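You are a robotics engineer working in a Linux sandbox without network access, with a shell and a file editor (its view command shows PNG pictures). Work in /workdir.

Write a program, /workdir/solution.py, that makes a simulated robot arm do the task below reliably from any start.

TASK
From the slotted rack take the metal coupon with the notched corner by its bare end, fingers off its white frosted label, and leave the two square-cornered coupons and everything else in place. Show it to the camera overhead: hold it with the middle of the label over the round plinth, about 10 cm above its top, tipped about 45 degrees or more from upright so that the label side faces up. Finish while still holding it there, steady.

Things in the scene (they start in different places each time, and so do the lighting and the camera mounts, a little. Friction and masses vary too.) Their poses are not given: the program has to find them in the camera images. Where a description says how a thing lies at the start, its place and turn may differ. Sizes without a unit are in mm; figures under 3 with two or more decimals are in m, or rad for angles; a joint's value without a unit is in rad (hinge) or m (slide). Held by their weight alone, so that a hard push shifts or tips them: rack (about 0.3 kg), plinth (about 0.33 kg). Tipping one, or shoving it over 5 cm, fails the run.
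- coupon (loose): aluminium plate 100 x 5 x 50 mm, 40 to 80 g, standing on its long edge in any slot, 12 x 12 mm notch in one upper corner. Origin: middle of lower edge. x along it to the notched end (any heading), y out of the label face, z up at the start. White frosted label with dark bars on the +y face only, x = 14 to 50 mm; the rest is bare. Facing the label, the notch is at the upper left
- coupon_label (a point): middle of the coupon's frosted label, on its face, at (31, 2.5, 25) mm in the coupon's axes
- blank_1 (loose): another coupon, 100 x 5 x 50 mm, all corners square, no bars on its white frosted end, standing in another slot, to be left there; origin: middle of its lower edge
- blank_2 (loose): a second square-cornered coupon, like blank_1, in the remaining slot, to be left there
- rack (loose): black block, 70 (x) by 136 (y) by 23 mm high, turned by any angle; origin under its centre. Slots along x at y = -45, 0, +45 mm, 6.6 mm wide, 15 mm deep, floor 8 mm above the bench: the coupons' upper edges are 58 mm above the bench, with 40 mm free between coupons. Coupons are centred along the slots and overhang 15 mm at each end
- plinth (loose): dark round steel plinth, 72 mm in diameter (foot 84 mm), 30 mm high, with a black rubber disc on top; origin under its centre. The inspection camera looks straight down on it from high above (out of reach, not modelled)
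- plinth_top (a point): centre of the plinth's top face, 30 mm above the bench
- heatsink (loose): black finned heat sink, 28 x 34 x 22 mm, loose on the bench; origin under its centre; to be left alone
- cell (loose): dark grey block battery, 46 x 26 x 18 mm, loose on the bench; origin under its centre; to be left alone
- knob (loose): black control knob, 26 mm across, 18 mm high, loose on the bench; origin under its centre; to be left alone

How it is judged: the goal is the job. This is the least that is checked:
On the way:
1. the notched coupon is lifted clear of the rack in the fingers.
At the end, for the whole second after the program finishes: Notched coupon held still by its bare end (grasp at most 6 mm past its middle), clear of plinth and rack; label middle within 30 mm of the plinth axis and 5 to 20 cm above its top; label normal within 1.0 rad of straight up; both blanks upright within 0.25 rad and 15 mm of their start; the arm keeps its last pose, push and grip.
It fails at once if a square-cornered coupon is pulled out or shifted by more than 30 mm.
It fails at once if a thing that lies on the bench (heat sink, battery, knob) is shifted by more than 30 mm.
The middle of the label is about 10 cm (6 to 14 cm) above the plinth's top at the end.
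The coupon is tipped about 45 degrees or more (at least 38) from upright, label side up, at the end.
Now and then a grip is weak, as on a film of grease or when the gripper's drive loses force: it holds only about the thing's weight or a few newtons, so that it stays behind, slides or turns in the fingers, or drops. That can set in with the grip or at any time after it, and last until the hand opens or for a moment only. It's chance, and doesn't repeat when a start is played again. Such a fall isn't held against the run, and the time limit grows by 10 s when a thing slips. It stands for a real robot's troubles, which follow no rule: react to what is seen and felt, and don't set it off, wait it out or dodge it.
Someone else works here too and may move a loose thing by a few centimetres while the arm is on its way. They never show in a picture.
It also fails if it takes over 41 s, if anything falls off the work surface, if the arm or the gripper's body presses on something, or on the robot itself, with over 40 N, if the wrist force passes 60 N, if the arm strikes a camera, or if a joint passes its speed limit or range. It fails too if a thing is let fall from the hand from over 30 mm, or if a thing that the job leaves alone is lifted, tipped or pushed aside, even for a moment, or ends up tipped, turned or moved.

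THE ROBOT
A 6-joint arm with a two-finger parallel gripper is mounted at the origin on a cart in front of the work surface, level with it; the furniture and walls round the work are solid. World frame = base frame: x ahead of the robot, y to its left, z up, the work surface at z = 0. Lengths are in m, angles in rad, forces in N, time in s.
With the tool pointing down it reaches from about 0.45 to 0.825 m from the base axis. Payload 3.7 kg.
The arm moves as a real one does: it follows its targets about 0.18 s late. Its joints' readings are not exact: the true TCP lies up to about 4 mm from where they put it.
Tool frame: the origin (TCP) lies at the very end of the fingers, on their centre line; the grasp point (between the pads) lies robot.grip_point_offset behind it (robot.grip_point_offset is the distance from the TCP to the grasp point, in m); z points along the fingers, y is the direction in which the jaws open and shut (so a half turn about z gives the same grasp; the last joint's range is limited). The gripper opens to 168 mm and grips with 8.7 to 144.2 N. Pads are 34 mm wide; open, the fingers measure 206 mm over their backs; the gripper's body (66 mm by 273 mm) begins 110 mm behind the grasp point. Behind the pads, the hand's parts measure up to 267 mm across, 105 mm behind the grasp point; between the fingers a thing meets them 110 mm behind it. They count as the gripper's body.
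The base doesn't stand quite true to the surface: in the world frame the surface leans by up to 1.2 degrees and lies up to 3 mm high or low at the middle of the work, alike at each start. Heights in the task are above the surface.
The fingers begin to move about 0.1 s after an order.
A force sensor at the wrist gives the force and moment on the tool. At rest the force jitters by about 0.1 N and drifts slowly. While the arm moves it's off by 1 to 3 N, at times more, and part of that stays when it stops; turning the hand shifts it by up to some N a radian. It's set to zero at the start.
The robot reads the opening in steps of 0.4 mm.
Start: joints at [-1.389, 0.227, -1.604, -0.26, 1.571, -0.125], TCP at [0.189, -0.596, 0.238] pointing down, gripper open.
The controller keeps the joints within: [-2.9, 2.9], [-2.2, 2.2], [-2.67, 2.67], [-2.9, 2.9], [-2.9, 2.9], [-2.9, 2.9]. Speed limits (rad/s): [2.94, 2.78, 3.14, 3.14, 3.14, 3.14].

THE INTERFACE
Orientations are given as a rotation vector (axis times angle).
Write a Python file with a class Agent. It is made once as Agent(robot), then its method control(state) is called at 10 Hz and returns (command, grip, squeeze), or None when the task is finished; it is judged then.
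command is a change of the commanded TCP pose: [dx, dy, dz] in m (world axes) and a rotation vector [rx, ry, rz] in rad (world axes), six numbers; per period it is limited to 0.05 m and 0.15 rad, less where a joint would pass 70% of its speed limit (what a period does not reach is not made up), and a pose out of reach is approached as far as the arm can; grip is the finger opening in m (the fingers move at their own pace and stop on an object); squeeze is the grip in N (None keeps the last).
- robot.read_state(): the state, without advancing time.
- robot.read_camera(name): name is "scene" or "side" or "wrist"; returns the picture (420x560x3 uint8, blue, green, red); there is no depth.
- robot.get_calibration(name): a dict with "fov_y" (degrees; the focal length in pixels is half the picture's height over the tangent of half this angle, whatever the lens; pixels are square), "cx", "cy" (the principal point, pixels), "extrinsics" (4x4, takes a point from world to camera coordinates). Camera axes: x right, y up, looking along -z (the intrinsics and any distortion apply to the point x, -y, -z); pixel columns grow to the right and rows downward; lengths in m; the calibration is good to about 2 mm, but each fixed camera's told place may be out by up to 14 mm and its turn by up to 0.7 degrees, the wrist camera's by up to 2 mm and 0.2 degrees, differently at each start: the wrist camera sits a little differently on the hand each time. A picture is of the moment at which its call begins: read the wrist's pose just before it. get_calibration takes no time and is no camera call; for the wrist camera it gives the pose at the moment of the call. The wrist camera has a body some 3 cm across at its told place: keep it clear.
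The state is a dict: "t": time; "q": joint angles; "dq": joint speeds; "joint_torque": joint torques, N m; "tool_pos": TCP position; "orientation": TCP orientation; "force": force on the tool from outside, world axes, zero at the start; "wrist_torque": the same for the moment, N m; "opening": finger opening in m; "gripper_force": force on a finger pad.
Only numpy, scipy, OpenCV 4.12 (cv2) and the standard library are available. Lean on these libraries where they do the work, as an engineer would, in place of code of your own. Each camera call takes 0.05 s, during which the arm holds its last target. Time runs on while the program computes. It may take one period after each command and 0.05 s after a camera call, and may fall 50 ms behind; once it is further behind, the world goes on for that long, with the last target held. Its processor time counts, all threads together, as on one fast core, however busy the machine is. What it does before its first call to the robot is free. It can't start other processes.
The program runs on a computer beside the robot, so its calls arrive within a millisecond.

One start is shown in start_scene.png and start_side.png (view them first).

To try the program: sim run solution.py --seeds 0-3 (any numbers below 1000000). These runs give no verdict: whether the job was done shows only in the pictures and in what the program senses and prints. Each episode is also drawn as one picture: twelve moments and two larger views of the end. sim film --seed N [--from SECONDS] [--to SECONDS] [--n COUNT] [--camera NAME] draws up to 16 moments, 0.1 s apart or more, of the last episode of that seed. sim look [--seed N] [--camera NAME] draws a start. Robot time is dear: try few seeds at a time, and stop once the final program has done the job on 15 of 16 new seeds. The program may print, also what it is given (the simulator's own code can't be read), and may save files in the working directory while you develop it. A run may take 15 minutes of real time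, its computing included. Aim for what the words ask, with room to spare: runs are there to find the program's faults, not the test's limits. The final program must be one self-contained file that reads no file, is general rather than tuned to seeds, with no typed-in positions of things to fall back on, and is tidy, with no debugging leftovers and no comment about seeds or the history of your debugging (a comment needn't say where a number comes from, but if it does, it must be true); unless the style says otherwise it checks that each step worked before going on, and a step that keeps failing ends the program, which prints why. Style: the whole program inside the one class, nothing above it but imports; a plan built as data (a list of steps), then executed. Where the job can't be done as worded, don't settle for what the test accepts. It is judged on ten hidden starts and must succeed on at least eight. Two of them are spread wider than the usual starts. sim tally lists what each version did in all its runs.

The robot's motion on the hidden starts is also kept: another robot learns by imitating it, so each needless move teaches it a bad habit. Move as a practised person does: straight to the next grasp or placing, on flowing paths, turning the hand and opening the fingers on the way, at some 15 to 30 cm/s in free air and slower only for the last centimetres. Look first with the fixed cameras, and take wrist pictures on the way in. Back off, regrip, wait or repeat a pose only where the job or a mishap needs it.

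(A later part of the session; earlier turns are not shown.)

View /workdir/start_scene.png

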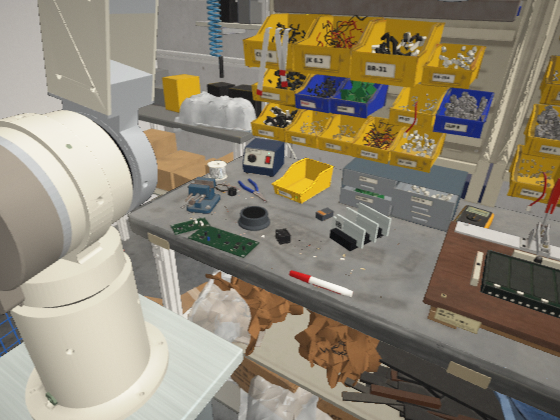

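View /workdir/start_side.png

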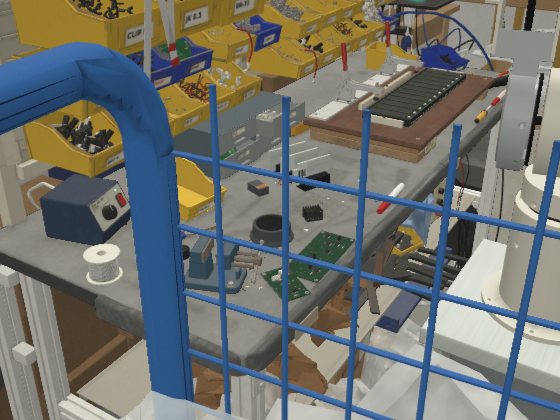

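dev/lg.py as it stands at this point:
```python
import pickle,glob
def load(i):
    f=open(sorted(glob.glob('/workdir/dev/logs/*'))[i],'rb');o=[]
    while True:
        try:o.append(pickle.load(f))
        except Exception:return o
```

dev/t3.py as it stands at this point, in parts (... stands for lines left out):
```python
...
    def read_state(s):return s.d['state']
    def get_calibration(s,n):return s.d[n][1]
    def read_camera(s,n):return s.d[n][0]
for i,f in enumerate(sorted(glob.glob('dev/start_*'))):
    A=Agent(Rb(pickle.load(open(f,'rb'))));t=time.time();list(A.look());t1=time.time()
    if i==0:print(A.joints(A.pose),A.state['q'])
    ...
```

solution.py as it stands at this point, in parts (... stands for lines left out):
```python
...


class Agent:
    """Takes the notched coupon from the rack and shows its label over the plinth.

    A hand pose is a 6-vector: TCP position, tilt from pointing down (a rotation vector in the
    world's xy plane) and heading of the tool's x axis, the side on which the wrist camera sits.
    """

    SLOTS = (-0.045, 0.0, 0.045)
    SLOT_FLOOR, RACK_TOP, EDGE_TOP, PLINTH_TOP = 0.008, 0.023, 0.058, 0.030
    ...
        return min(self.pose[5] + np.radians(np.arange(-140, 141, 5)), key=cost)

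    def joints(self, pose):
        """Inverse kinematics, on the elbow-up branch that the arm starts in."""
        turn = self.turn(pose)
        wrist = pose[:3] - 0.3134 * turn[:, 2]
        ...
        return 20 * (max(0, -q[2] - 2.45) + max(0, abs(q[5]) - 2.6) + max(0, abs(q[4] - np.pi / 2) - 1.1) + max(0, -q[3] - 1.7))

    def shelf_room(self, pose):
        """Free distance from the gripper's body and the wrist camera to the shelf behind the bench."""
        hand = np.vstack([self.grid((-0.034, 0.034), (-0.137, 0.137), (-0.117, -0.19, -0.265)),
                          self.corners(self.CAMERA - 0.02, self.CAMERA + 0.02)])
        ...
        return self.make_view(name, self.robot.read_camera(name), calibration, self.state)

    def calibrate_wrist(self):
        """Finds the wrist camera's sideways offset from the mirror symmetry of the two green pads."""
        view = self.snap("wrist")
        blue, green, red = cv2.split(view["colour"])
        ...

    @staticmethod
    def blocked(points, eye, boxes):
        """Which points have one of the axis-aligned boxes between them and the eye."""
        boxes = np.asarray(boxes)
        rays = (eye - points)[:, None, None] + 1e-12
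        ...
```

```bash
cd /workdir; cat > solution.py <<'E'
import cv2
import numpy as np
from scipy.optimize import least_squares
from scipy.spatial.transform import Rotation


class Agent:
    """Takes the notched coupon from the rack and shows its label over the plinth.

    A hand pose is a 6-vector: TCP position, tilt from pointing down (a rotation vector in the
    world's xy plane) and heading of the tool's x axis, the side on which the wrist camera sits.
    The rack's pose is (x, y, z, yaw). All other poses are 4x4 matrices.
    """

    SLOTS = (-0.045, 0.0, 0.045)
    SLOT_FLOOR, RACK_TOP, EDGE_TOP, PLINTH_TOP = 0.008, 0.023, 0.058, 0.030
    COUPON_BOX = ((-0.05, -0.0025, 0.0), (0.05, 0.0025, 0.05))
    LABEL = np.array([0.031, 0.0025, 0.025])
    BENCH = np.array([[0.33, -0.38], [0.70, 0.22]])                       # the area that is searched
    SHELF = ((0.105, 0.125, 0.305, 0.340), (0.655, 0.738, 0.738, 0.680))  # heights, furthest free x at each
    CAMERA = np.array([0.081, -0.003, -0.220])                            # wrist camera in the tool's axes

    GRASP_X, GRASP_Z = -0.017, 0.035                                      # grasp point in the coupon's axes
    SLOT_OPENING, WIDE_OPENING = 0.028, 0.062
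    SQUEEZE, WEAK_GRIP = 50.0, 15.0
    SHOW_HEIGHT, SHOW_TILT = 0.105, np.radians(51)
    TRIES = 4

    def __init__(self, robot):
        cv2.setNumThreads(1)
        self.robot = robot
        self.state = robot.read_state()
        self.pose = self.pose_of(self.tool())  # the point reached on the path
        self.rate = np.zeros(6)
        self.lean = 0.0                        # extra tilt that keeps the hand off the shelf
        self.sent = self.pose.copy()           # the commanded pose: path plus lean
        self.grip = self.state["opening"]
        self.pictures = 0                      # taken in this period
        self.camera_shift = 0.0

        self.rack = self.plinth = None
        self.rack_seen_at = self.plinth_seen_at = -np.inf
        self.votes = np.zeros((3, 2))          # evidence for the notch at each slot and end
        self.notch = None
        self.slide = 0.0                       # of the coupon along its slot
        self.coupon = None                     # in the world, where it was last seen at rest
        self.lying = False                     # dropped, and so to be gripped across its width
        self.held = None                       # the coupon in the tool's axes
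        self.style = self.styled_for = None    # heading and pitch of the grasp, and the place they suit

        # "then" follows a step whose checks pass, "on" says what follows each complaint.
        self.plan = [
            {"name": "look", "do": self.look, "then": "reach",
             "on": {"rack not seen": "look", "plinth not seen": "look"}},
            {"name": "reach", "do": self.reach, "then": "grasp",
             "on": {"rack not seen": "find", "notch unclear": "find"}},
            {"name": "grasp", "do": self.grasp, "then": "lift",
             "on": {"rack moved": "back out", "way blocked": "back out", "coupon missed": "back out"}},
            {"name": "lift", "do": self.lift, "then": "show",
             "on": {"grip weak": "reseat", "coupon lost": "back out"}},
            {"name": "show", "do": self.show, "then": "confirm",
             "on": {"coupon lost": "find"}},
            {"name": "confirm", "do": self.confirm, "then": None,
             "on": {"coupon lost": "find", "label off target": "show", "plinth not seen": "confirm",
                    "coupon not steady": "confirm"}},
            # Only after a mishap:
            {"name": "reseat", "do": self.reseat, "then": "grasp", "on": {}},
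            {"name": "back out", "do": self.back_out, "then": "grasp",
             "on": {"coupon not in its slot": "find"}},
            {"name": "find", "do": self.find, "then": "reach",
             "on": {"coupon has dropped": "pick up", "coupon not seen": "find", "coupon lies label down": None}},
            {"name": "pick up", "do": self.pick_up, "then": "lift",
             "on": {"way blocked": "back out", "coupon missed": "back out"}},
        ]
        self.commands = self.execute()

    def control(self, state):
        self.state = state
        self.pictures = 0
        command = next(self.commands, None)
        return None if command is None else (command, self.grip, self.SQUEEZE)

    def execute(self):
        """Runs the plan. A step yields commands, and returns a complaint if a check fails."""
        steps = {step["name"]: step for step in self.plan}
        failures = dict.fromkeys(steps, 0)
        name = self.plan[0]["name"]
        while name is not None:
            step = steps[name]
            complaint = yield from step["do"]()
            if complaint is None:
                name = step["then"]
                continue
            print(f"{self.state['t']:.1f} s, {name}: {complaint}")
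            failures[name] += 1
            if failures[name] >= self.TRIES or step["on"][complaint] is None:
                print(f"Giving up in step '{name}': {complaint}.")
                return
            name = step["on"][complaint]
        print("The label is shown over the plinth.")

    # ---- steps

    def look(self):
        self.calibrate_wrist()
        view = self.snap("scene")
        self.rack, fit, _ = self.locate_rack(view, *self.BENCH, 0.0, np.arange(0, np.pi, np.pi / 32))
        if fit < 0.45:
            yield self.stay()
            return "rack not seen"
        self.count_notch(view)
        self.hide_rack(view)
        self.plinth, fit, _ = self.locate_plinth(view, *self.BENCH)
        if fit < 0.5:
            yield self.stay()
            return "plinth not seen"

    def reach(self):
        self.grip = self.SLOT_OPENING
        self.style = None
        yield from self.glide(lambda: self.grasp_pose(above=0.05), 0.2, (0, 0, -0.08), self.watch_rack)
        if self.state["t"] - self.rack_seen_at > 1.0:
            return "rack not seen"
        second, best = np.sort(self.votes.ravel())[-2:]
        if best < 0.5 or best - second < 1.0:
            return "notch unclear"

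    def grasp(self):
        place, force = self.coupon[:2, 3].copy(), self.state["force"]

        def watch():
            self.watch_rack()
            if np.linalg.norm(self.coupon[:2, 3] - place) > 0.007:
                return "rack moved"
            if np.linalg.norm(self.state["force"] - force) > 12:
                return "way blocked"

        complaint = yield from self.glide(self.grasp_pose, 0.07, watch=watch)
        return complaint or (yield from self.close())

    def close(self):
        self.grip = 0.0
        for period in range(12):
            yield self.stay()
            if period >= 2 and (self.state["gripper_force"] > 1 or self.state["opening"] < 0.002):
                break
        self.held = np.linalg.inv(self.tool()) @ self.coupon
        self.held[1, 3] = -(self.held[1, :3] @ (0, 0, 0.025))
        if abs(self.state["opening"] - self.thickness()) > (0.004 if self.lying else 0.002):
            return "coupon missed"

    def lift(self):
        start = self.state["tool_pos"][2]
        goal = self.pose + (0, 0, 0.06, 0, 0, 0)
        goal[2] = max(goal[2], self.rack[2] + 0.09)

        def watch():
            complaint = self.watch_hand()
            in_slot = not self.lying and self.state["tool_pos"][2] - start < 0.006
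            if not complaint and in_slot and self.state["gripper_force"] < self.WEAK_GRIP:
                return "grip weak"
            return complaint

        return (yield from self.glide(lambda: goal, 0.09, (0, 0, 0.12), watch))

    def show(self):
        heading = self.choose_show()
        return (yield from self.glide(lambda: self.show_pose(heading), 0.16, watch=self.watch_hand))

    def confirm(self):
        """Checks, once the arm has caught up, that the coupon is steady and its label where it should be."""
        before, steady = None, False
        for period in range(12):
            view = self.snap("wrist")
            now = self.coupon_pixels(view)
            steady = period >= 2 and np.mean(np.abs(now - before) > 30) < 0.01
            before = now
            self.track_plinth(view)
            if self.lost():
                return "coupon lost"
            if steady:
                break
            yield self.stay()
        if not steady:
            return "coupon not steady"
        if self.state["t"] - self.plinth_seen_at > 1.0:
            return "plinth not seen"
        self.measure_hold(view)
        if self.lost():
            return "coupon lost"
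        coupon = self.tool() @ self.held
        if np.linalg.norm(self.apply(coupon, self.LABEL) - self.show_point()) > 0.012 or coupon[2, 1] < np.sin(np.radians(45)):
            return "label off target"

    def reseat(self):
        """Lets the coupon back down into its slot and opens the fingers for a fresh grip."""
        self.rate = np.zeros(6)
        yield self.step(self.grasp_pose() - self.pose, 0.1)[0]
        yield self.stay()
        self.grip = 0.016
        for _ in range(3):
            yield self.stay()
        self.held = None

    def back_out(self):
        """Opens the fingers, rises straight up until they are over the coupons, and looks at the slot."""
        self.held = None
        self.grip = self.WIDE_OPENING if self.lying else self.SLOT_OPENING
        goal = self.pose.copy()
        goal[2] = max(goal[2], self.rack[2] + 0.085)
        yield from self.glide(lambda: goal, 0.1)
        if not self.lying:
            yield self.stay()
            if self.in_slot(self.snap("wrist")):
                yield from self.glide(lambda: self.grasp_pose(above=0.05), 0.1, (0, 0, -0.05), self.watch_rack)
                return None
        return "coupon not in its slot"

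    def find(self):
        """Looks down on the place where the coupon should be, or where it may have fallen."""
        fell_at = self.coupon[:2, 3] if self.held is None else self.state["tool_pos"][:2]
        self.held = None
        self.grip = self.WIDE_OPENING
        for _ in range(3):
            goal = np.r_[np.clip(fell_at[0] - 0.04, 0.44, 0.54), fell_at[1], 0.16, 0, 0, 0]
            yield from self.glide(lambda: goal, 0.15)
            yield self.stay()
            view = self.snap("wrist")
            self.track_plinth(view)
            if self.in_slot(view):
                self.lying = False
                return None
            coupon, whole = self.locate_lying(view)
            if coupon is not None and whole:
                self.coupon, self.lying = coupon, True
                self.style = self.choose_pick(view)
                return "coupon has dropped" if coupon[2, 1] > 0 else "coupon lies label down"
            if coupon is None:
                coupon, _ = self.locate_lying(self.snap("scene"))
            fell_at = self.rack[:2] if coupon is None else self.apply(coupon, (0, 0, 0.025))[:2]
        return "coupon not seen"

    def pick_up(self):
        """Grips the lying coupon across its width, with the fingertips feeling their way down to the bench."""
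        def watch():
            coupon, fit, seen = self.fit_lying(self.snap("wrist"), self.coupon)
            if fit > 0.8 and seen > 0.6:
                self.coupon = coupon

        yield from self.glide(lambda: self.pick_pose(0.035), 0.12, (0, 0, -0.04), watch)
        force = self.state["force"]

        def pressed(limit):
            return "way blocked" if self.state["force"][2] - force[2] > limit else None

        complaint = yield from self.glide(lambda: self.pick_pose(0.003), 0.035, watch=lambda: pressed(8))
        if complaint:
            return complaint
        yield self.stay()
        force = self.state["force"]
        for _ in range(14):
            if pressed(4):
                break
            yield self.step(np.r_[0.0008 * self.turn(self.pose)[:, 2], 0, 0, 0], 0.1)[0]
        for _ in range(8):
            if not pressed(2.5):
                break
            yield self.step(np.r_[-0.0005 * self.turn(self.pose)[:, 2], 0, 0, 0], 0.1)[0]
        return (yield from self.close())

    # ---- keeping track of things

    def thickness(self):
        return 0.05 if self.lying else 0.005

    def lost(self):
        return self.state["opening"] < 0.6 * self.thickness()

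    def watch_rack(self):
        if self.in_sight(np.r_[self.rack[:2], self.EDGE_TOP]):
            view = self.snap("wrist")
            self.track_rack(view)
            self.track_plinth(view)

    def watch_hand(self):
        self.track_plinth(self.snap("wrist"))
        return "coupon lost" if self.lost() else None

    def in_sight(self, point):
        x, y, z = self.apply(np.linalg.inv(self.tool()), point) - self.CAMERA
        return abs(y) < 0.9 * z and -0.62 * z < x < 0.45 * z

    def count_notch(self, view):
        self.votes += self.notch_votes(view, self.rack)
        slot, end = np.unravel_index(self.votes.argmax(), self.votes.shape)
        self.notch = (slot, 2 * end - 1)
        self.place_coupon()

    def place_coupon(self):
        slot, end = self.notch
        in_rack = self.flat_frame(self.slide, self.SLOTS[slot], self.SLOT_FLOOR, 0 if end > 0 else np.pi)
        self.coupon = self.flat_frame(*self.rack) @ in_rack

    def track_rack(self, view, count=True):
        rack, fit, seen = self.fit_rack(view, self.rack)
        found = fit > 0.6 and seen > 0.25
        if not found and seen > 0.25:
            yaws = self.rack[3] + np.radians(np.arange(-25, 26, 5))
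            rack, fit, seen = self.locate_rack(view, self.rack[:2] - 0.06, self.rack[:2] + 0.06, self.rack[2], yaws)
            found = fit > 0.6 and seen > 0.4
        if found:
            self.rack, self.rack_seen_at = rack, self.state["t"]
            if count and self.slide == 0:
                self.count_notch(view)
            elif count:
                self.place_coupon()
        return found

    def track_plinth(self, view):
        if self.in_sight(np.r_[self.plinth, self.PLINTH_TOP]):
            self.hide_rack(view)
            plinth, fit, seen = self.locate_plinth(view, self.plinth - 0.06, self.plinth + 0.06)
            if fit > 0.65 and seen > 0.35:
                self.plinth, self.plinth_seen_at = plinth, self.state["t"]

    def in_slot(self, view):
        """Whether the coupon's bright upper edge is over its slot; notes how far it has slid along it."""
        if not self.track_rack(view, count=False):
            return False
        slot, end = self.notch
        xs = np.arange(-0.09, 0.0905, 0.001)
        spots = self.grid(xs, self.SLOTS[slot] + np.array([-0.002, 0, 0.002]), [self.EDGE_TOP])
        blanks = self.grid(np.linspace(-0.04, 0.04, 20), np.delete(self.SLOTS, slot), [self.EDGE_TOP])
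        (grey, clear), (known, known_clear) = (self.read(view, self.apply(self.flat_frame(*self.rack), p)) for p in (spots, blanks))
        if not known_clear.any():
            return False
        lit = np.where(grey.reshape(-1, 3).max(1) > 0.85 * np.median(known[known_clear]), 1, -1) * clear.reshape(-1, 3).all(1)
        slides = np.arange(-0.03, 0.0305, 0.001)
        covered = np.abs(xs - slides[:, None]) <= 0.05
        best = np.argmax(covered @ lit - 100 * np.abs(slides))
        if covered[best] @ lit < max(15, 0.6 * covered[best] @ np.abs(lit)):
            return False
        self.slide = slides[best] if abs(slides[best]) > 0.004 else 0.0
        self.place_coupon()
        return True

    # ---- choosing poses

    def grasp_pose(self, above=0.0):
        """Hand pose on the coupon in its slot. The style is kept unless the coupon turns out to be elsewhere."""
        if self.style is None or np.linalg.norm(self.coupon[:2, 3] - self.styled_for) > 0.008:
            self.style, self.styled_for = self.choose_grasp(), self.coupon[:2, 3].copy()
        return self.slot_pose(*self.style) + (0, 0, above, 0, 0, 0)

    def slot_pose(self, near, pitch):
        along = np.arctan2(self.coupon[1, 0], self.coupon[0, 0])
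        heading = near + self.wrap(2 * (along - near)) / 2
        pose = np.r_[0, 0, 0, -pitch * np.sin(heading), pitch * np.cos(heading), heading]
        point = self.apply(self.coupon, (self.GRASP_X, 0, self.GRASP_Z + 0.015 * abs(np.sin(pitch))))
        pose[:3] = point + self.robot.grip_point_offset * self.turn(pose)[:, 2]
        return pose

    def choose_grasp(self):
        """Least turning, with the wrist camera leading and the hand pitched only if the shelf or the reach asks for it."""
        def cost(style):
            pose = self.slot_pose(*style)
            cramped = 150 * max(0, 0.008 - self.shelf_room(pose)) + 15 * max(0, -self.shelf_room(pose + (0, 0, 0.05, 0, 0, 0)))
            return 0.3 * abs(pose[5] - self.pose[5]) + abs(pose[5] - 0.55) + 2 * abs(style[1]) + self.strain(pose) + cramped

        headings = [self.style[0]] if self.style else [-np.pi / 4, np.pi / 2]
        best = min(((near, pitch) for near in headings for pitch in np.radians(np.arange(-25, 26, 5))), key=cost)
        return self.slot_pose(*best)[5], best[1]

    def pick_pose(self, above):
        """Hand pose square to the lying coupon, with the fingertips this far over its underside."""
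        near, x, z = self.style
        along, up = self.coupon[:3, 0], self.coupon[:3, 1]
        tool = self.frame(self.apply(self.coupon, (x, above - 0.0025, z)), np.c_[along, np.cross(along, up), -up])
        pose = self.pose_of(tool)
        pose[5] = near + self.wrap(2 * (pose[5] - near)) / 2
        return pose

    def choose_pick(self, view):
        """The place along the bare end where the open fingers have the most room."""
        centre = self.apply(self.coupon, (0, 0, 0.025))
        low, cell = centre[:2] - 0.12, 0.002
        light, shade, clear = self.top_down(view, low, low + 0.24, self.rack[2] + 0.005, cell)
        clutter = np.float32(clear & (light < 0.65))
        to_rack = np.linalg.inv(self.flat_frame(*self.rack))

        def cost(style):
            _, x, z = style
            sides = np.r_[-np.linspace(0, 0.016, 5), np.linspace(0, 0.016, 5)] + np.repeat([-1, 1], 5) * self.WIDE_OPENING / 2
            tips = self.apply(self.coupon, self.grid(x + np.linspace(-0.019, 0.019, 9), [0], z + sides))
            on_plinth = np.linalg.norm(tips[:, :2] - self.plinth, axis=1) < 0.043
            on_rack = (np.abs(self.apply(to_rack, tips)[:, :2]) < (0.052, 0.07)).all(1)
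            on_clutter = self.sample(clutter, (tips[:, :2] - low) / cell)
            return 30 * np.mean(on_plinth | on_rack) + 5 * on_clutter.mean() + 10 * abs(x + 0.024) + 20 * abs(z - 0.025)

        return min(((0.0, x, z) for x in np.arange(-0.052, -0.007, 0.004) for z in (0.022, 0.025, 0.028)), key=cost)

    def show_point(self):
        return np.r_[self.plinth, self.rack[2] + self.PLINTH_TOP + self.SHOW_HEIGHT]

    def show_pose(self, heading):
        """Hand pose with the label over the plinth, leaning away so that the label is open to the camera above."""
        upright = self.turn(np.r_[np.zeros(5), heading]) @ self.held[:3, :3]
        away = upright[:2, 0 if self.lying else 1]
        tilt = max(np.radians(20), self.SHOW_TILT - np.arcsin(np.clip(upright[2, 1], -1, 1)))
        pose = np.r_[0, 0, 0, tilt * np.array([away[1], -away[0]]) / np.linalg.norm(away), heading]
        pose[:3] = self.show_point() - self.turn(pose) @ self.apply(self.held, self.LABEL)
        return pose

    def choose_show(self):
        def cost(heading):
            pose = self.show_pose(heading)
            return abs(heading - self.pose[5]) + self.strain(pose) + 60 * max(0, 0.055 - self.shelf_room(pose))

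        headings = self.pose[5] + np.radians(np.arange(-140, 141, 5))
        return min(headings[np.abs(headings) < 2.4], key=cost)

    def joints(self, pose):
        """Inverse kinematics, on the elbow-up branch that the arm starts in."""
        shoulder, offset, upper, fore, wrist_link, hand = 0.3096, 0.078, 0.3346, 0.3257, 0.2302, 0.3134
        turn = self.turn(pose)
        wrist = pose[:3] - hand * turn[:, 2]
        q1 = np.arctan2(wrist[1], wrist[0]) - np.arcsin(offset / max(np.hypot(*wrist[:2]), offset))
        out, across = np.array([np.cos(q1), np.sin(q1), 0]), np.array([-np.sin(q1), np.cos(q1), 0])
        link = np.cross(turn[:, 2], across)
        link /= np.linalg.norm(link)
        end = wrist - wrist_link * link - (0, 0, shoulder)
        bend = np.arccos(np.clip(((end @ out) ** 2 + end[2] ** 2 - upper ** 2 - fore ** 2) / (2 * upper * fore), -1, 1))
        q2 = np.arctan2(end @ out, end[2]) - np.arctan2(fore * np.sin(bend), upper + fore * np.cos(bend))
        q4 = np.arctan2(link @ out, link[2]) - q2 - bend
        q5 = np.arccos(-turn[:, 2] @ across)
        q6 = np.arctan2(np.cross(link, turn[:, 0]) @ turn[:, 2], link @ turn[:, 0])
        return np.array([q1, q2, -bend, q4, q5, q6])

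    def strain(self, pose):
        """Penalty for folding the arm tightly, or nearing a joint's limit or the wrist's singularity."""
        q = self.joints(pose)
        return 20 * np.maximum(0, [-q[2] - 2.45, -q[3] - 1.7, abs(q[4] - np.pi / 2) - 1.1, abs(q[5]) - 2.6]).sum()

    def shelf_room(self, pose):
        """Free distance from the gripper's body and the wrist camera to the shelf behind the bench."""
        hand = np.vstack([self.grid((-0.034, 0.034), (-0.137, 0.137), (-0.117, -0.19, -0.265)),
                          self.grid(*zip(self.CAMERA - 0.02, self.CAMERA + 0.02))])
        points = pose[:3] + hand @ self.turn(pose).T
        return np.min(np.interp(points[:, 2], *self.SHELF) - points[:, 0])

    # ---- moving

    def glide(self, goal, speed, end_velocity=(0, 0, 0), watch=None):
        """Moves to goal() at about this mean speed, on a cubic that is planned anew in each period.

        watch() runs in each period; a complaint from it ends the move and is returned.
        """
        def time_for(gap):
            return max(np.linalg.norm(gap[:3]) / speed, np.linalg.norm(gap[3:]) / 0.75)

        end_rate = np.r_[end_velocity, 0, 0, 0]
        aim = goal()
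        if time_for(aim - self.pose) < 0.03 and not self.rate.any():
            return None
        left = max(time_for(aim - self.pose), 0.3)
        while left > 1e-3:
            complaint = watch() if watch else None
            if complaint:
                return complaint
            previous, aim = aim, goal()
            gap = aim - self.pose
            period = self.period()
            left = max(left, time_for(gap) / 1.35, min(0.8, 25 * np.linalg.norm((aim - previous)[:3])))
            left = period if left < 1.5 * period else left
            s = period / left
            square = 3 * gap - left * (2 * self.rate + end_rate)
            cube = left * (self.rate + end_rate) - 2 * gap
            command, share = self.step(left * self.rate * s + square * s ** 2 + cube * s ** 3, period)
            self.rate = share * (self.rate + (2 * square * s + 3 * cube * s ** 2) / left)
            left -= period * (1 if left > period else share)
            yield command

    def period(self):
        return 0.1 + 0.05 * self.pictures

    def stay(self):
        self.rate = np.zeros(6)
        return self.step(np.zeros(6), self.period())[0]

    def step(self, change, period):
        """The command for one period, and the share of the change that the speed limits allow.

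        Near the shelf the hand leans back towards the robot; down in the rack, no further than
        the coupon can tip in its slot.
        """
        back = np.array([0, 0, 0, 0, -1.0, 0])
        over_slot = 0 if self.rack is None else self.pose[2] + change[2] - self.rack[2] - 0.048
        most = 0.5 if self.lying else min(0.5, np.radians(5) + 12 * max(0, over_slot))
        need = 0.0
        while need < most and min(self.shelf_room(self.pose + k * change + need * back) for k in (1, 2)) < 0.005:
            need += 0.01
        lean_change = np.clip(need - self.lean, -0.4 * period, 0.6 * period)
        target = self.pose + change + (self.lean + lean_change) * back
        joint_step = np.abs(self.wrap(self.joints(target) - self.joints(self.sent))).max()
        wanted = self.command(self.sent, target)
        share = 1 / max(1, np.linalg.norm(wanted[:3]) / 0.048, np.linalg.norm(wanted[3:]) / 0.145, joint_step / 0.18)
        self.pose = self.pose + share * change
        self.lean += share * lean_change
        before, self.sent = self.sent, self.pose + self.lean * back
        return self.command(before, self.sent), share

    def command(self, start, end):
        return np.r_[(end - start)[:3], Rotation.from_matrix(self.turn(end) @ self.turn(start).T).as_rotvec()]

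    # ---- geometry

    def tool(self):
        return self.frame(self.state["tool_pos"], Rotation.from_rotvec(self.state["orientation"]).as_matrix())

    @staticmethod
    def turn(pose):
        c, s = np.cos(pose[5]), np.sin(pose[5])
        return cv2.Rodrigues(np.array([pose[3], pose[4], 0.0]))[0] @ np.array([[c, s, 0], [s, -c, 0], [0, 0, -1]])

    @staticmethod
    def pose_of(tool):
        tilt = Rotation.align_vectors([tool[:3, 2]], [(0, 0, -1)])[0]
        side = tilt.inv().apply(tool[:3, 0])
        return np.r_[tool[:3, 3], tilt.as_rotvec()[:2], np.arctan2(side[1], side[0])]

    @staticmethod
    def frame(position, rotation):
        pose = np.eye(4)
        pose[:3, :3], pose[:3, 3] = rotation, position
        return pose

    def flat_frame(self, x, y, z, yaw):
        c, s = np.cos(yaw), np.sin(yaw)
        return self.frame((x, y, z), [[c, -s, 0], [s, c, 0], [0, 0, 1]])

    @staticmethod
    def apply(matrix, points):
        return np.asarray(points) @ matrix[:3, :3].T + matrix[:3, 3]

    @staticmethod
    def wrap(angle):
        return (angle + np.pi) % (2 * np.pi) - np.pi

    @staticmethod
    def grid(xs, ys, zs):
        return np.stack(np.meshgrid(xs, ys, zs, indexing="ij"), -1).reshape(-1, 3).astype(float)

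    @staticmethod
    def blocked(points, eye, boxes):
        """Which points have one of the axis-aligned boxes between them and the eye."""
        hits = (np.asarray(boxes)[None] - points[:, None, None]) / ((eye - points)[:, None, None] + 1e-12)
        return (hits.max(2).min(2) > np.maximum(hits.min(2).max(2), 0) + 1e-4).any(1)

    # ---- pictures

    def snap(self, name):
        """A picture with its projection and a mask of the pixels that the hand and the blue fence leave clear."""
        self.state = self.robot.read_state()
        calibration = self.robot.get_calibration(name)
        colour = self.robot.read_camera(name).astype(np.float32)
        self.pictures += 1
        extrinsics = np.array(calibration["extrinsics"], float)
        extrinsics[0, 3] += self.camera_shift if name == "wrist" else 0
        focal = colour.shape[0] / 2 / np.tan(np.radians(calibration["fov_y"]) / 2)
        lens = np.array([[focal, 0, -calibration["cx"]], [0, -focal, -calibration["cy"]], [0, 0, -1]])
        view = {"name": name, "P": lens @ extrinsics[:3], "eye": np.linalg.inv(extrinsics)[:3, 3], "focal": focal,
                "colour": colour, "grey": cv2.cvtColor(colour, cv2.COLOR_BGR2GRAY), "clear": np.ones(colour.shape[:2], np.float32)}
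        if name == "side":
            view["clear"] = cv2.erode(np.float32(colour[..., 0] < 1.45 * colour[..., 2] + 5), None)
        gap = self.state["opening"] / 2
        body = (-0.035, -0.137, -0.135 if name == "wrist" else -0.265), (0.035, 0.137, -0.119)
        self.hide(view, self.tool(), body)
        for side in (-1, 1):
            self.hide(view, self.tool(), ((-0.019, side * (gap - 0.001), -0.122), (0.019, side * (gap + 0.021), 0.002)))
        return view

    def hide(self, view, pose, box):
        corners = self.apply(pose, self.grid(*zip(*box)))
        if (self.apply(view["P"], corners)[:, 2] > 0.02).all():
            cv2.fillConvexPoly(view["clear"], cv2.convexHull(np.int32(self.project(view, corners))), 0)

    def hide_rack(self, view):
        for box in self.rack_boxes():
            self.hide(view, self.flat_frame(*self.rack), np.add(box, [[-0.003], [0.003]]))

    def project(self, view, points):
        rays = self.apply(view["P"], points)
        return rays[..., :2] / np.maximum(rays[..., 2:], 1e-3)

    @staticmethod
    def sample(image, pixels):
        return cv2.remap(image, np.float32(pixels).reshape(-1, pixels.shape[-2], 2), None, cv2.INTER_LINEAR).reshape(pixels.shape[:-1])

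    def read(self, view, points):
        """Grey level at world points, and whether each is in clear view."""
        pixels = self.project(view, points)
        return self.sample(view["grey"], pixels), self.sample(view["clear"], pixels) > 0.99

    def top_down(self, view, low, high, z, cell):
        """The picture laid on a level plane, relative to the bench's colour.

        Returns a map that is high only for white, one that is low only for black, and the clear mask.
        """
        size = tuple(int(n) for n in np.round((high - low) / cell) + 1)
        plane = view["P"] @ np.array([[cell, 0, low[0]], [0, cell, low[1]], [0, 0, z], [0, 0, 1]])
        colour, clear = (cv2.warpPerspective(view[key], plane, size, flags=cv2.INTER_LINEAR | cv2.WARP_INVERSE_MAP)
                         for key in ("colour", "clear"))
        clear = clear > 0.99
        if clear.any():
            colour /= np.maximum(np.median(colour[clear][::7], axis=0), 1)
        blue, green, red = cv2.split(colour)
        most, least = cv2.max(cv2.max(blue, green), red), cv2.min(cv2.min(blue, green), red)
        return least, most + 2 * (most - least), clear

    @staticmethod
    def mean_under(image, offsets, cell):
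        reach = int(np.abs(offsets).max() / cell) + 1
        kernel = np.zeros((2 * reach + 1,) * 2, np.float32)
        cells = np.round(offsets[:, :2] / cell).astype(int) + reach
        np.add.at(kernel, (cells[:, 1], cells[:, 0]), 1 / len(offsets))
        return cv2.filter2D(np.float32(image), -1, kernel, borderType=cv2.BORDER_CONSTANT)

    def fit_edges(self, view, model, pose_for, start, trust):
        """Fits pose_for(parameters) so that the model's edges lie on the picture's.

        model(eye) gives rows of point, outward direction, edge direction and sign (1 if the inside
        is the brighter side). trust holds each parameter near its start. Returns the parameters,
        the rows, and for each row whether it was in clear view, had an edge nearby, and fitted.
        """
        parameters = np.array(start, float)
        scale = view["focal"] / np.linalg.norm(view["eye"] - pose_for(parameters)[:3, 3])
        for reach in (max(2.0, round(scale * 0.004)), 2.0, 1.5):
            pose = pose_for(parameters)
            rows = model(self.apply(np.linalg.inv(pose), view["eye"]))
            pixels, outside, ahead = (self.project(view, self.apply(pose, rows[:, :3] + 1e-3 * step))
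                                      for step in (0, rows[:, 3:6], rows[:, 6:9]))
            normal = (ahead - pixels)[:, ::-1] * (1, -1) / (np.linalg.norm(ahead - pixels, axis=1, keepdims=True) + 1e-9)
            normal *= np.sign(np.sum(normal * (outside - pixels), 1))[:, None]
            steps = np.arange(-reach - 1, reach + 1.01, 0.5)
            lines = pixels[:, None] + steps[:, None] * normal[:, None]
            profile = self.sample(view["grey"], lines)
            slope = (profile[:, :-3] - profile[:, 3:]) * rows[:, 9:10]
            at = np.argmax(slope[:, 1:-1], 1) + 1
            before, peak, after = (slope[np.arange(len(at)), at + k] for k in (-1, 0, 1))
            offset = steps[at] + 0.75 + 0.25 * (after - before) / np.maximum(2 * peak - before - after, 1e-3)
            clear = self.sample(view["clear"], lines).min(1) > 0.99
            found = clear & (peak > 10) & (peak >= before) & (peak >= after)
            edges, weight = pixels + np.where(found, offset, 0)[:, None] * normal, found * np.minimum(peak / 40, 1)

            def misfit(p):
                return np.sum((self.project(view, self.apply(pose_for(p), rows[:, :3])) - edges) * normal, 1)

            parameters = least_squares(lambda p: np.r_[misfit(p) * weight, (p - start) * trust], parameters, loss="soft_l1",
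                                       f_scale=0.4, x_scale="jac", max_nfev=8, ftol=1e-3).x
        return parameters, rows, clear, found, found & (np.abs(misfit(parameters)) < 0.9)

    def calibrate_wrist(self):
        """Finds the wrist camera's sideways offset from the mirror symmetry of the two green pads."""
        view = self.snap("wrist")
        blue, green, red = cv2.split(view["colour"])
        green = green - (red + blue) / 2
        pads = self.apply(self.tool(), [(0.008, side * (self.state["opening"] / 2 + 0.008), -0.059) for side in (-1, 1)])
        left, right = sorted(self.project(view, pads).tolist())
        mirrored = cv2.flip(cv2.getRectSubPix(green, (25, 25), left), 1)
        match = cv2.matchTemplate(cv2.getRectSubPix(green, (49, 25), right), mirrored, cv2.TM_CCOEFF_NORMED)[0]
        at = match[1:-1].argmax() + 1
        if match[at] > 0.8:
            shift = at - 12 + 0.5 * (match[at + 1] - match[at - 1]) / (2 * match[at] - match[at - 1] - match[at + 1])
            self.camera_shift += shift / 2 * np.linalg.norm(pads[1] - pads[0]) / (right[0] - left[0])

    # ---- seeing the rack

    def rack_boxes(self):
        coupons = [((-0.05, y - 0.0025, self.SLOT_FLOOR), (0.05, y + 0.0025, self.EDGE_TOP)) for y in self.SLOTS]
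        return [((-0.035, -0.068, 0), (0.035, 0.068, self.RACK_TOP))] + coupons

    def rack_edges(self, eye):
        """Rows for fit_edges of the rack's and the coupons' level edges; the last column is the slot, or -1."""
        upper, lower = [], []
        for slot, y in enumerate(self.SLOTS):
            for s in (-1, 1):
                upper += [(x, y + s * 0.0025, self.EDGE_TOP, 0, s, 0, 1, 0, 0, 1, slot) for x in np.linspace(-0.036, 0.036, 10)]
                if self.notch != (slot, s) and not (self.slide and slot == self.notch[0]):
                    upper += [(s * 0.05, y + d, self.EDGE_TOP, s, 0, 0, 0, 1, 0, 1, slot) for d in (-0.0008, 0, 0.0008)]
                if s * (eye[1] - y) > 0.12 * eye[2]:
                    lower += [(x, y + s * 0.0026, self.RACK_TOP, 0, s, 0, 1, 0, 0, 1, -1) for x in np.linspace(-0.028, 0.028, 6)]
        for s in (-1, 1):
            z = 0 if s * eye[0] > 0.035 else self.RACK_TOP
            lower += [(s * 0.035, y * k, z, s, 0, 0, 0, 1, 0, -1, -1) for y in (0.01, 0.018, 0.026, 0.034, 0.055, 0.063) for k in (-1, 1)]
            z = 0 if s * eye[1] > 0.068 else self.RACK_TOP
            lower += [(x, s * 0.068, z, 0, s, 0, 1, 0, 0, -1, -1) for x in np.linspace(-0.028, 0.028, 8)]
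        lower = np.array(lower)
        return np.vstack([upper, lower[~self.blocked(lower[:, :3], eye, self.rack_boxes()[1:])]])

    def fit_rack(self, view, start):
        """The rack's pose, the share of its edges that fit, and the share that are in clear view."""
        trust = (20, 20, 300 if view["name"] == "wrist" else 3000, 1)
        rack, rows, clear, found, good = self.fit_edges(view, self.rack_edges, lambda p: self.flat_frame(*p), start, trust)
        fit = good.sum() / max(found.sum() + 0.5 * (clear & ~found).sum(), 10)
        for slot in range(3):
            mine = clear & (rows[:, 10] == slot)
            blank = self.notch is not None and slot != self.notch[0]
            if blank and mine.sum() > 10 and good[mine].mean() < 0.15:
                fit = 0.0
        return rack, fit, clear.mean()

    def locate_rack(self, view, low, high, z, yaws):
        """Slides the rack's edges over top-down maps for each yaw, and fits the best few places."""
        cell, rim = 0.0025, 33
        maps = {}
        for level in (0, self.RACK_TOP, self.EDGE_TOP):
            light, _, clear = self.top_down(view, low - rim * cell, high + rim * cell, z + level, cell)
            clear = cv2.erode(np.float32(clear), None)
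            slopes = [cv2.Sobel(light, -1, *axis, scale=clear.max() / 4) * clear for axis in ((1, 0), (0, 1))]
            size = np.maximum(cv2.magnitude(*slopes), 0.3)
            maps[level] = [slope / size for slope in slopes]
        height, width = np.subtract(clear.shape, 2 * rim)
        places = []
        for yaw in yaws:
            pose = self.flat_frame(*(low + high) / 2, z, yaw)
            rows = self.rack_edges(self.apply(np.linalg.inv(pose), view["eye"]))
            cells = np.round((rows[:, :2] @ pose[:2, :2].T) / cell).astype(int) + rim
            score, brighter = np.zeros((height, width), np.float32), {}
            for (column, row), level, inward in zip(cells, rows[:, 2], -rows[:, 3:5] * rows[:, 9:10] @ pose[:2, :2].T):
                key = (level, *inward)
                if key not in brighter:
                    brighter[key] = cv2.addWeighted(maps[level][0], inward[0], maps[level][1], inward[1], 0)
                score += brighter[key][row:row + height, column:column + width]
            _, peak, _, at = cv2.minMaxLoc(score)
            places.append((peak / len(rows), *(low + np.array(at) * cell), z, yaw))
        fits = [self.fit_rack(view, np.array(place[1:])) for place in sorted(places)[-3:]]
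        return max(fits, key=lambda fit: fit[1] * np.sqrt(fit[2]))

    def notch_votes(self, view, rack):
        """For each slot and end, how much better a notch and a barcode explain the picture than a blank end does."""
        pose = self.flat_frame(*rack)
        eye = self.apply(np.linalg.inv(pose), view["eye"])
        votes = np.zeros((3, 2))
        for slot, y in enumerate(self.SLOTS):
            for column, end in enumerate((-1, 1)):
                xs, ys = end * np.linspace(0.0395, 0.0485, 7), y + np.array([-0.001, 0, 0.001])
                top, floor = self.grid(xs, ys, [self.EDGE_TOP]), self.grid(xs, ys, [self.EDGE_TOP - 0.012])
                plain = self.grid(end * np.linspace(0.01, 0.034, 7), ys, [self.EDGE_TOP])
                bars = self.grid(end * np.linspace(0.025, 0.037, 7), [y + end * 0.0026], (0.028, 0.033, 0.038))
                face = bars - (end * 0.026, 0, 0)
                grey, clear = self.read(view, self.apply(pose, np.stack([top, floor, plain, bars, face])))
                if clear[2].sum() >= 5:
                    lit = 1 - 2 * np.clip(np.abs(1 - grey / max(np.median(grey[2][clear[2]]), 1)) / 0.2, 0, 1)
                    # Only rays that tell the two apart count: through the square corner but past the notch's floor, and the reverse.
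                    through = eye + (top - eye) * (floor[0, 2] - eye[2]) / (top[0, 2] - eye[2])
                    back = eye + (floor - eye) * (top[0, 2] - eye[2]) / (floor[0, 2] - eye[2])
                    past_floor = (np.abs(through[:, 1] - y) > 0.0035) | (np.abs(end * through[:, 0] - 0.044) > 0.007)
                    past_top = (np.abs(back[:, 1] - y) > 0.0035) | (end * back[:, 0] > 0.051)
                    past_top &= ~self.blocked(floor, eye, [((-0.038, y - 0.0025, 0), (0.038, y + 0.0025, self.EDGE_TOP))])
                    votes[slot, column] = np.mean(lit[1] * (past_top & clear[1]) - lit[0] * (past_floor & clear[0]))
                facing = end * (eye[1] - y) > 0.25 * eye[2]
                if facing and clear[3:].all() and not self.blocked(np.vstack([bars, face]), eye, self.rack_boxes()[1:]).any():
                    votes[slot, column] += np.clip((0.88 - grey[3].mean() / max(np.median(grey[4]), 1)) / 0.1, -1, 1)
        return votes

    # ---- seeing the plinth

    def plinth_edges(self, eye):
        """The outline: the top's rim on the side away from the eye, the foot's where that sticks out."""
        angles = np.linspace(0, 2 * np.pi, 48, endpoint=False)
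        out = np.c_[np.cos(angles), np.sin(angles), 0 * angles]
        top_reach = out[:, :2] @ eye[:2] * -self.PLINTH_TOP / (eye[2] - self.PLINTH_TOP) + 0.036 * eye[2] / (eye[2] - self.PLINTH_TOP)
        points = np.where(top_reach[:, None] > 0.043, 0.036 * out + (0, 0, self.PLINTH_TOP), 0.042 * out + (0, 0, 0.001))
        return np.c_[points, out, np.cross(out, (0, 0, 1)), -np.ones(len(out))]

    def locate_plinth(self, view, low, high):
        """The plinth's place, the share of its outline that fits, and the share that is in clear view."""
        cell, rim, z = 0.003, 25, self.rack[2]
        _, shade, clear = self.top_down(view, low - rim * cell, high + rim * cell, z + self.PLINTH_TOP, cell)
        dark = np.clip((0.9 - shade) / 0.25, 0, 1) * clear
        foot = (view["eye"][:2] - (low + high) / 2) * self.PLINTH_TOP / view["eye"][2]
        spots = self.grid(np.arange(-36, 37) * cell, np.arange(-36, 37) * cell, [0])[:, :2]
        radius = np.linalg.norm(spots, axis=1)
        outside = np.minimum(radius - 0.036, np.linalg.norm(spots - foot, axis=1) - 0.04)
        (inner, inner_seen), (outer, outer_seen) = ([self.mean_under(image, part, cell) for image in (dark, clear)]
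                                                    for part in (spots[radius < 0.031], spots[(outside > 0.001) & (outside < 0.009)]))
        score = inner / np.maximum(inner_seen, 0.3) - (outer + np.maximum(0.3 - outer_seen, 0)) / np.maximum(outer_seen, 0.3)
        guesses = [low + np.array(cv2.minMaxLoc(score[rim:-rim, rim:-rim])[3]) * cell]
        fits = []
        for guess in guesses + ([] if self.plinth is None else [self.plinth]):
            place, _, clear, _, good = self.fit_edges(view, self.plinth_edges, lambda p: self.flat_frame(*p, 0), np.r_[guess, z], (20, 20, 500))
            fits.append((place[:2], good.sum() / max(clear.sum(), 1), clear.mean()))
        return max(fits, key=lambda fit: fit[1] * np.sqrt(fit[2]))

    # ---- seeing the coupon away from its slot

    def coupon_edges(self, eye):
        """Rows for fit_edges of the outline of the face that is turned to the eye."""
        y = np.copysign(0.0025, eye[1])
        rows = [(x, y, z, 0, 0, s, 1, 0, 0, 1) for z, s, stop in ((0, -1, 0.046), (0.05, 1, 0.034)) for x in np.linspace(-0.046, stop, 13)]
        rows += [(x, y, z, s, 0, 0, 0, 0, 1, 1) for x, s, stop in ((-0.05, -1, 0.046), (0.05, 1, 0.034)) for z in np.linspace(0.004, stop, 7)]
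        rows += [(x, y, 0.038, 0, 0, 1, 1, 0, 0, 1) for x in (0.042, 0.046)] + [(0.038, y, z, 1, 0, 0, 0, 0, 1, 1) for z in (0.042, 0.046)]
        return np.array(rows)

    def fit_lying(self, view, coupon):
        """The lying coupon's pose, the share of its outline that fits, and the share that is in clear view."""
        middle = self.frame((0, 0, 0.025), np.eye(3))

        def pose_for(p):
            return coupon @ middle @ self.frame(p[:3], cv2.Rodrigues(p[3:])[0]) @ np.linalg.inv(middle)

        change, _, clear, _, good = self.fit_edges(view, self.coupon_edges, pose_for, np.zeros(6), (20, 100, 20, 8, 1, 8))
        return pose_for(change), good.sum() / max(clear.sum(), 1), clear.mean()

    def locate_lying(self, view):
        """The pose of a bright plate lying on the bench, or None, and whether enough of it was seen to be sure."""
        cell, z = 0.003, self.rack[2] + 0.005
        self.hide_rack(view)
        low, high = self.BENCH + [[-0.05], [0.05]]
        light, _, clear = self.top_down(view, low, high, z, cell)
        bright = np.clip((light - 1.1) / 0.15, 0, 1) * clear
        spots = self.grid(np.arange(-0.06, 0.061, cell), np.arange(-0.036, 0.037, cell), [0])
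        outside = np.max(np.abs(spots[:, :2]) - (0.05, 0.025), axis=1)
        places = []
        for yaw in np.arange(0, np.pi, np.pi / 24):
            inner, outer = (self.mean_under(bright, self.apply(self.flat_frame(0, 0, 0, yaw), part), cell)
                            for part in (spots[outside < 0], spots[outside > 0.002]))
            _, peak, _, at = cv2.minMaxLoc(inner - outer)
            places.append((peak, *(low + np.array(at) * cell), yaw))
        peak, x, y, yaw = max(places)
        if peak < 0.4:
            return None, False
        fits = []
        for half_turn in (0, np.pi):
            for up in (1, -1):
                face_up = self.frame((0, 0.025 * up, -0.0025), [[1, 0, 0], [0, 0, -up], [0, up, 0]])
                coupon, fit, seen = self.fit_lying(view, self.flat_frame(x, y, z, yaw + half_turn) @ face_up)
                notch = self.grid((0.042, 0.046), [0.0025 * up], (0.042, 0.046))
                grey, clear = self.read(view, self.apply(coupon, np.stack([notch, notch - (0.03, 0, 0)])))
                cut = clear.all() * (1 - grey[0].mean() / max(grey[1].mean(), 1))
                fits.append((fit + cut, coupon, fit > 0.7 and seen > 0.7 and cut > 0.12))
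        return max(fits, key=lambda fit: fit[0])[1:]

    def coupon_pixels(self, view):
        """Grey levels over the held coupon and just past its ends, which change if it moves in the fingers."""
        spots = self.grid(np.linspace(-0.052, 0.052, 60), [0], (0.0, 0.025, 0.05))
        return self.read(view, self.apply(self.tool() @ self.held, spots))[0]

    def measure_hold(self, wrist_view):
        """Looks at the label face from the best placed camera, and corrects the hold if the coupon has slid or turned."""
        coupon = self.tool() @ self.held
        eyes = {name: np.linalg.inv(self.robot.get_calibration(name)["extrinsics"])[:3, 3] - coupon[:3, 3] for name in ("scene", "side")}
        name = max(eyes, key=lambda name: coupon[:3, 1] @ eyes[name] / np.linalg.norm(eyes[name]))
        view = self.snap(name)
        # The plinth's place is known from the wrist camera; shifting the picture to match removes the mount's error.
        plinth, fit, seen = self.locate_plinth(view, self.plinth - 0.045, self.plinth + 0.045)
        print("hold", name, plinth - self.plinth, fit, seen)
        if fit < 0.5 or seen < 0.3:
            return
        there, here = self.project(view, [(*place, self.rack[2] + 0.015) for place in (plinth, self.plinth)])
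        view["P"][:2] += np.outer(there - here, view["P"][2])
        gap = self.state["opening"] / 2
        view["clear"] = cv2.erode(np.float32(view["colour"][..., 0] < 1.45 * view["colour"][..., 2] + 5), None)
        rows = self.coupon_edges((0, 1, 0))
        probes = self.apply(self.held, np.stack([rows[:, :3] - 0.003 * rows[:, 3:6], rows[:, :3] + 0.003 * rows[:, 3:6]]))
        pivot = np.array([0, 0, -self.robot.grip_point_offset])
        shifts = self.grid(np.arange(-0.015, 0.016, 0.003), [0], np.arange(-0.006, 0.031, 0.003))
        eye = self.apply(np.linalg.inv(self.tool()), view["eye"])
        hand = [((-0.018, gap, -0.12), (0.018, gap + 0.018, 0)), ((-0.018, -gap - 0.018, -0.12), (0.018, -gap, 0))]
        holds = []
        for angle in np.radians(np.arange(-96, 97, 6)):
            turn = cv2.Rodrigues(np.array([0, angle, 0]))[0]
            points = ((probes - pivot) @ turn.T + pivot)[:, None] + shifts[:, None]
            grey, clear = self.read(view, self.apply(self.tool(), points))
            contrast = np.clip((grey[0] - grey[1]) / (0.2 * grey[0] + 1), -1, 1) * clear.all(0)
            scores = contrast.mean(1)
            best = scores.argmax()
            holds.append((scores[best], abs(angle) + np.linalg.norm(shifts[best]) / 0.045, self.frame(pivot - turn @ pivot + shifts[best], turn), angle, shifts[best]))
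        score, size, change, *r = max(holds, key=lambda hold: hold[0])
        unmoved = max([hold[0] for hold in holds if hold[1] < 0.25], default=0)
        print("hold", score, unmoved, r)
        if score > 0.4 and score > unmoved + 0.12:
            self.held = change @ self.held
E
cat > dev/off.py <<'E'
import sys;sys.path[:0]=['dev','.']
from lg import *;import numpy as np,cv2,time
from solution import Agent
np.set_printoptions(precision=2,suppress=True,linewidth=220)
class Rb:
    grip_point_offset=.0115
    def __init__(s):s.d={}
    def set(s,n,im,c,st):s.d[n]=(im,c);s.st=st
    def read_state(s):return s.st
    def get_calibration(s,n):return s.d[n][1]
    def read_camera(s,n):return s.d[n][0]
E
cat > dev/t7.py <<'E'
from off import *
d=pickle.load(open(sorted(glob.glob('dev/start_*'))[0],'rb'))
sift=cv2.SIFT_create();m=np.zeros((420,560),np.uint8);m[130:345,130:]=255
k0,d0=sift.detectAndCompute(d['scene'][0],m)
out=[]
for f in sorted(glob.glob('dev/looks/*')):
    im=cv2.imread(f);k,ds=sift.detectAndCompute(im,None)
    M=[a for a,b in cv2.BFMatcher().knnMatch(d0,ds,2) if a.distance<.75*b.distance]
    H,_=cv2.findHomography(np.float32([k0[a.queryIdx].pt for a in M]),np.float32([k[a.trainIdx].pt for a in M]),cv2.RANSAC,2)
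    im=cv2.warpPerspective(im,H,(560,420),flags=cv2.INTER_CUBIC|cv2.WARP_INVERSE_MAP)
    r=Rb();r.set('wrist',*d['wrist'],d['state']);r.set('scene',im,d['scene'][1],d['state'])
    A=Agent(r);t=time.time();res=len(list(A.look()));t=time.time()-t
    v=A.snap('scene');_,fit,_=A.fit_rack(v,A.rack);vs=np.sort(A.votes.ravel())[-2:]
    pf=0
    if A.plinth is not None: A.hide_rack(v);pf=A.locate_plinth(v,*A.BENCH)[1]
    if res or fit<.7 or pf<.8 or vs[1]<.6 or vs[1]-vs[0]<1: print(f,res,'%.2f fit %.2f pl %.2f'%(t,fit,pf),vs,A.rack)
    if A.plinth is not None:
      for p,c in ((A.apply(A.coupon,(.044,0,.056)),(0,0,255)),(np.r_[A.plinth,.03],(0,255,0)),(A.rack[:3]+[0,0,.058],(255,0,0))): cv2.circle(im,np.int32(A.project(v,p)+.5),2,c,-1)
    out.append(im[165:295,215:425])
cv2.imwrite('dev/a.png',np.vstack([np.hstack(out[i:i+9]) for i in range(0,90,9)]))
E
python3 dev/t7.py
```

View /workdir/dev/a.png

```text
dev/looks/100.png 0 0.10 fit 0.92 pl 0.97 [-0.12  0.81] [ 0.45 -0.12 -0.    0.3 ]
dev/looks/105.png 1 0.09 fit 0.99 pl 0.48 [-1.07  0.77] [ 0.46 -0.15  0.   -0.15]
dev/looks/106.png 0 0.09 fit 0.88 pl 1.00 [-0.5   0.58] [ 0.47 -0.3  -0.    3.01]
dev/looks/111.png 0 0.09 fit 0.00 pl 0.94 [-0.34  0.12] [ 0.52 -0.21 -0.    1.06]
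dev/looks/117.png 1 0.07 fit 0.41 pl 0.00 [0. 0.] [ 0.36 -0.32 -0.    2.14]
dev/looks/125.png 0 0.09 fit 0.97 pl 0.60 [-1.54  1.52] [ 0.46 -0.13 -0.    1.51]
dev/looks/144.png 0 0.09 fit 0.93 pl 1.00 [-1.25  0.47] [ 0.56 -0.23 -0.    0.68]
dev/looks/151.png 0 0.09 fit 0.56 pl 1.00 [-0.02  0.07] [ 0.48 -0.22 -0.    1.34]
dev/looks/154.png 0 0.09 fit 0.70 pl 1.00 [-0.12  0.61] [ 0.58 -0.26 -0.    0.98]
dev/looks/156.png 0 0.09 fit 0.69 pl 0.96 [-0.17  1.61] [ 0.56 -0.26 -0.    0.96]
dev/looks/187.png 0 0.09 fit 0.59 pl 0.92 [1.02 1.16] [ 0.52 -0.2  -0.    2.05]
```

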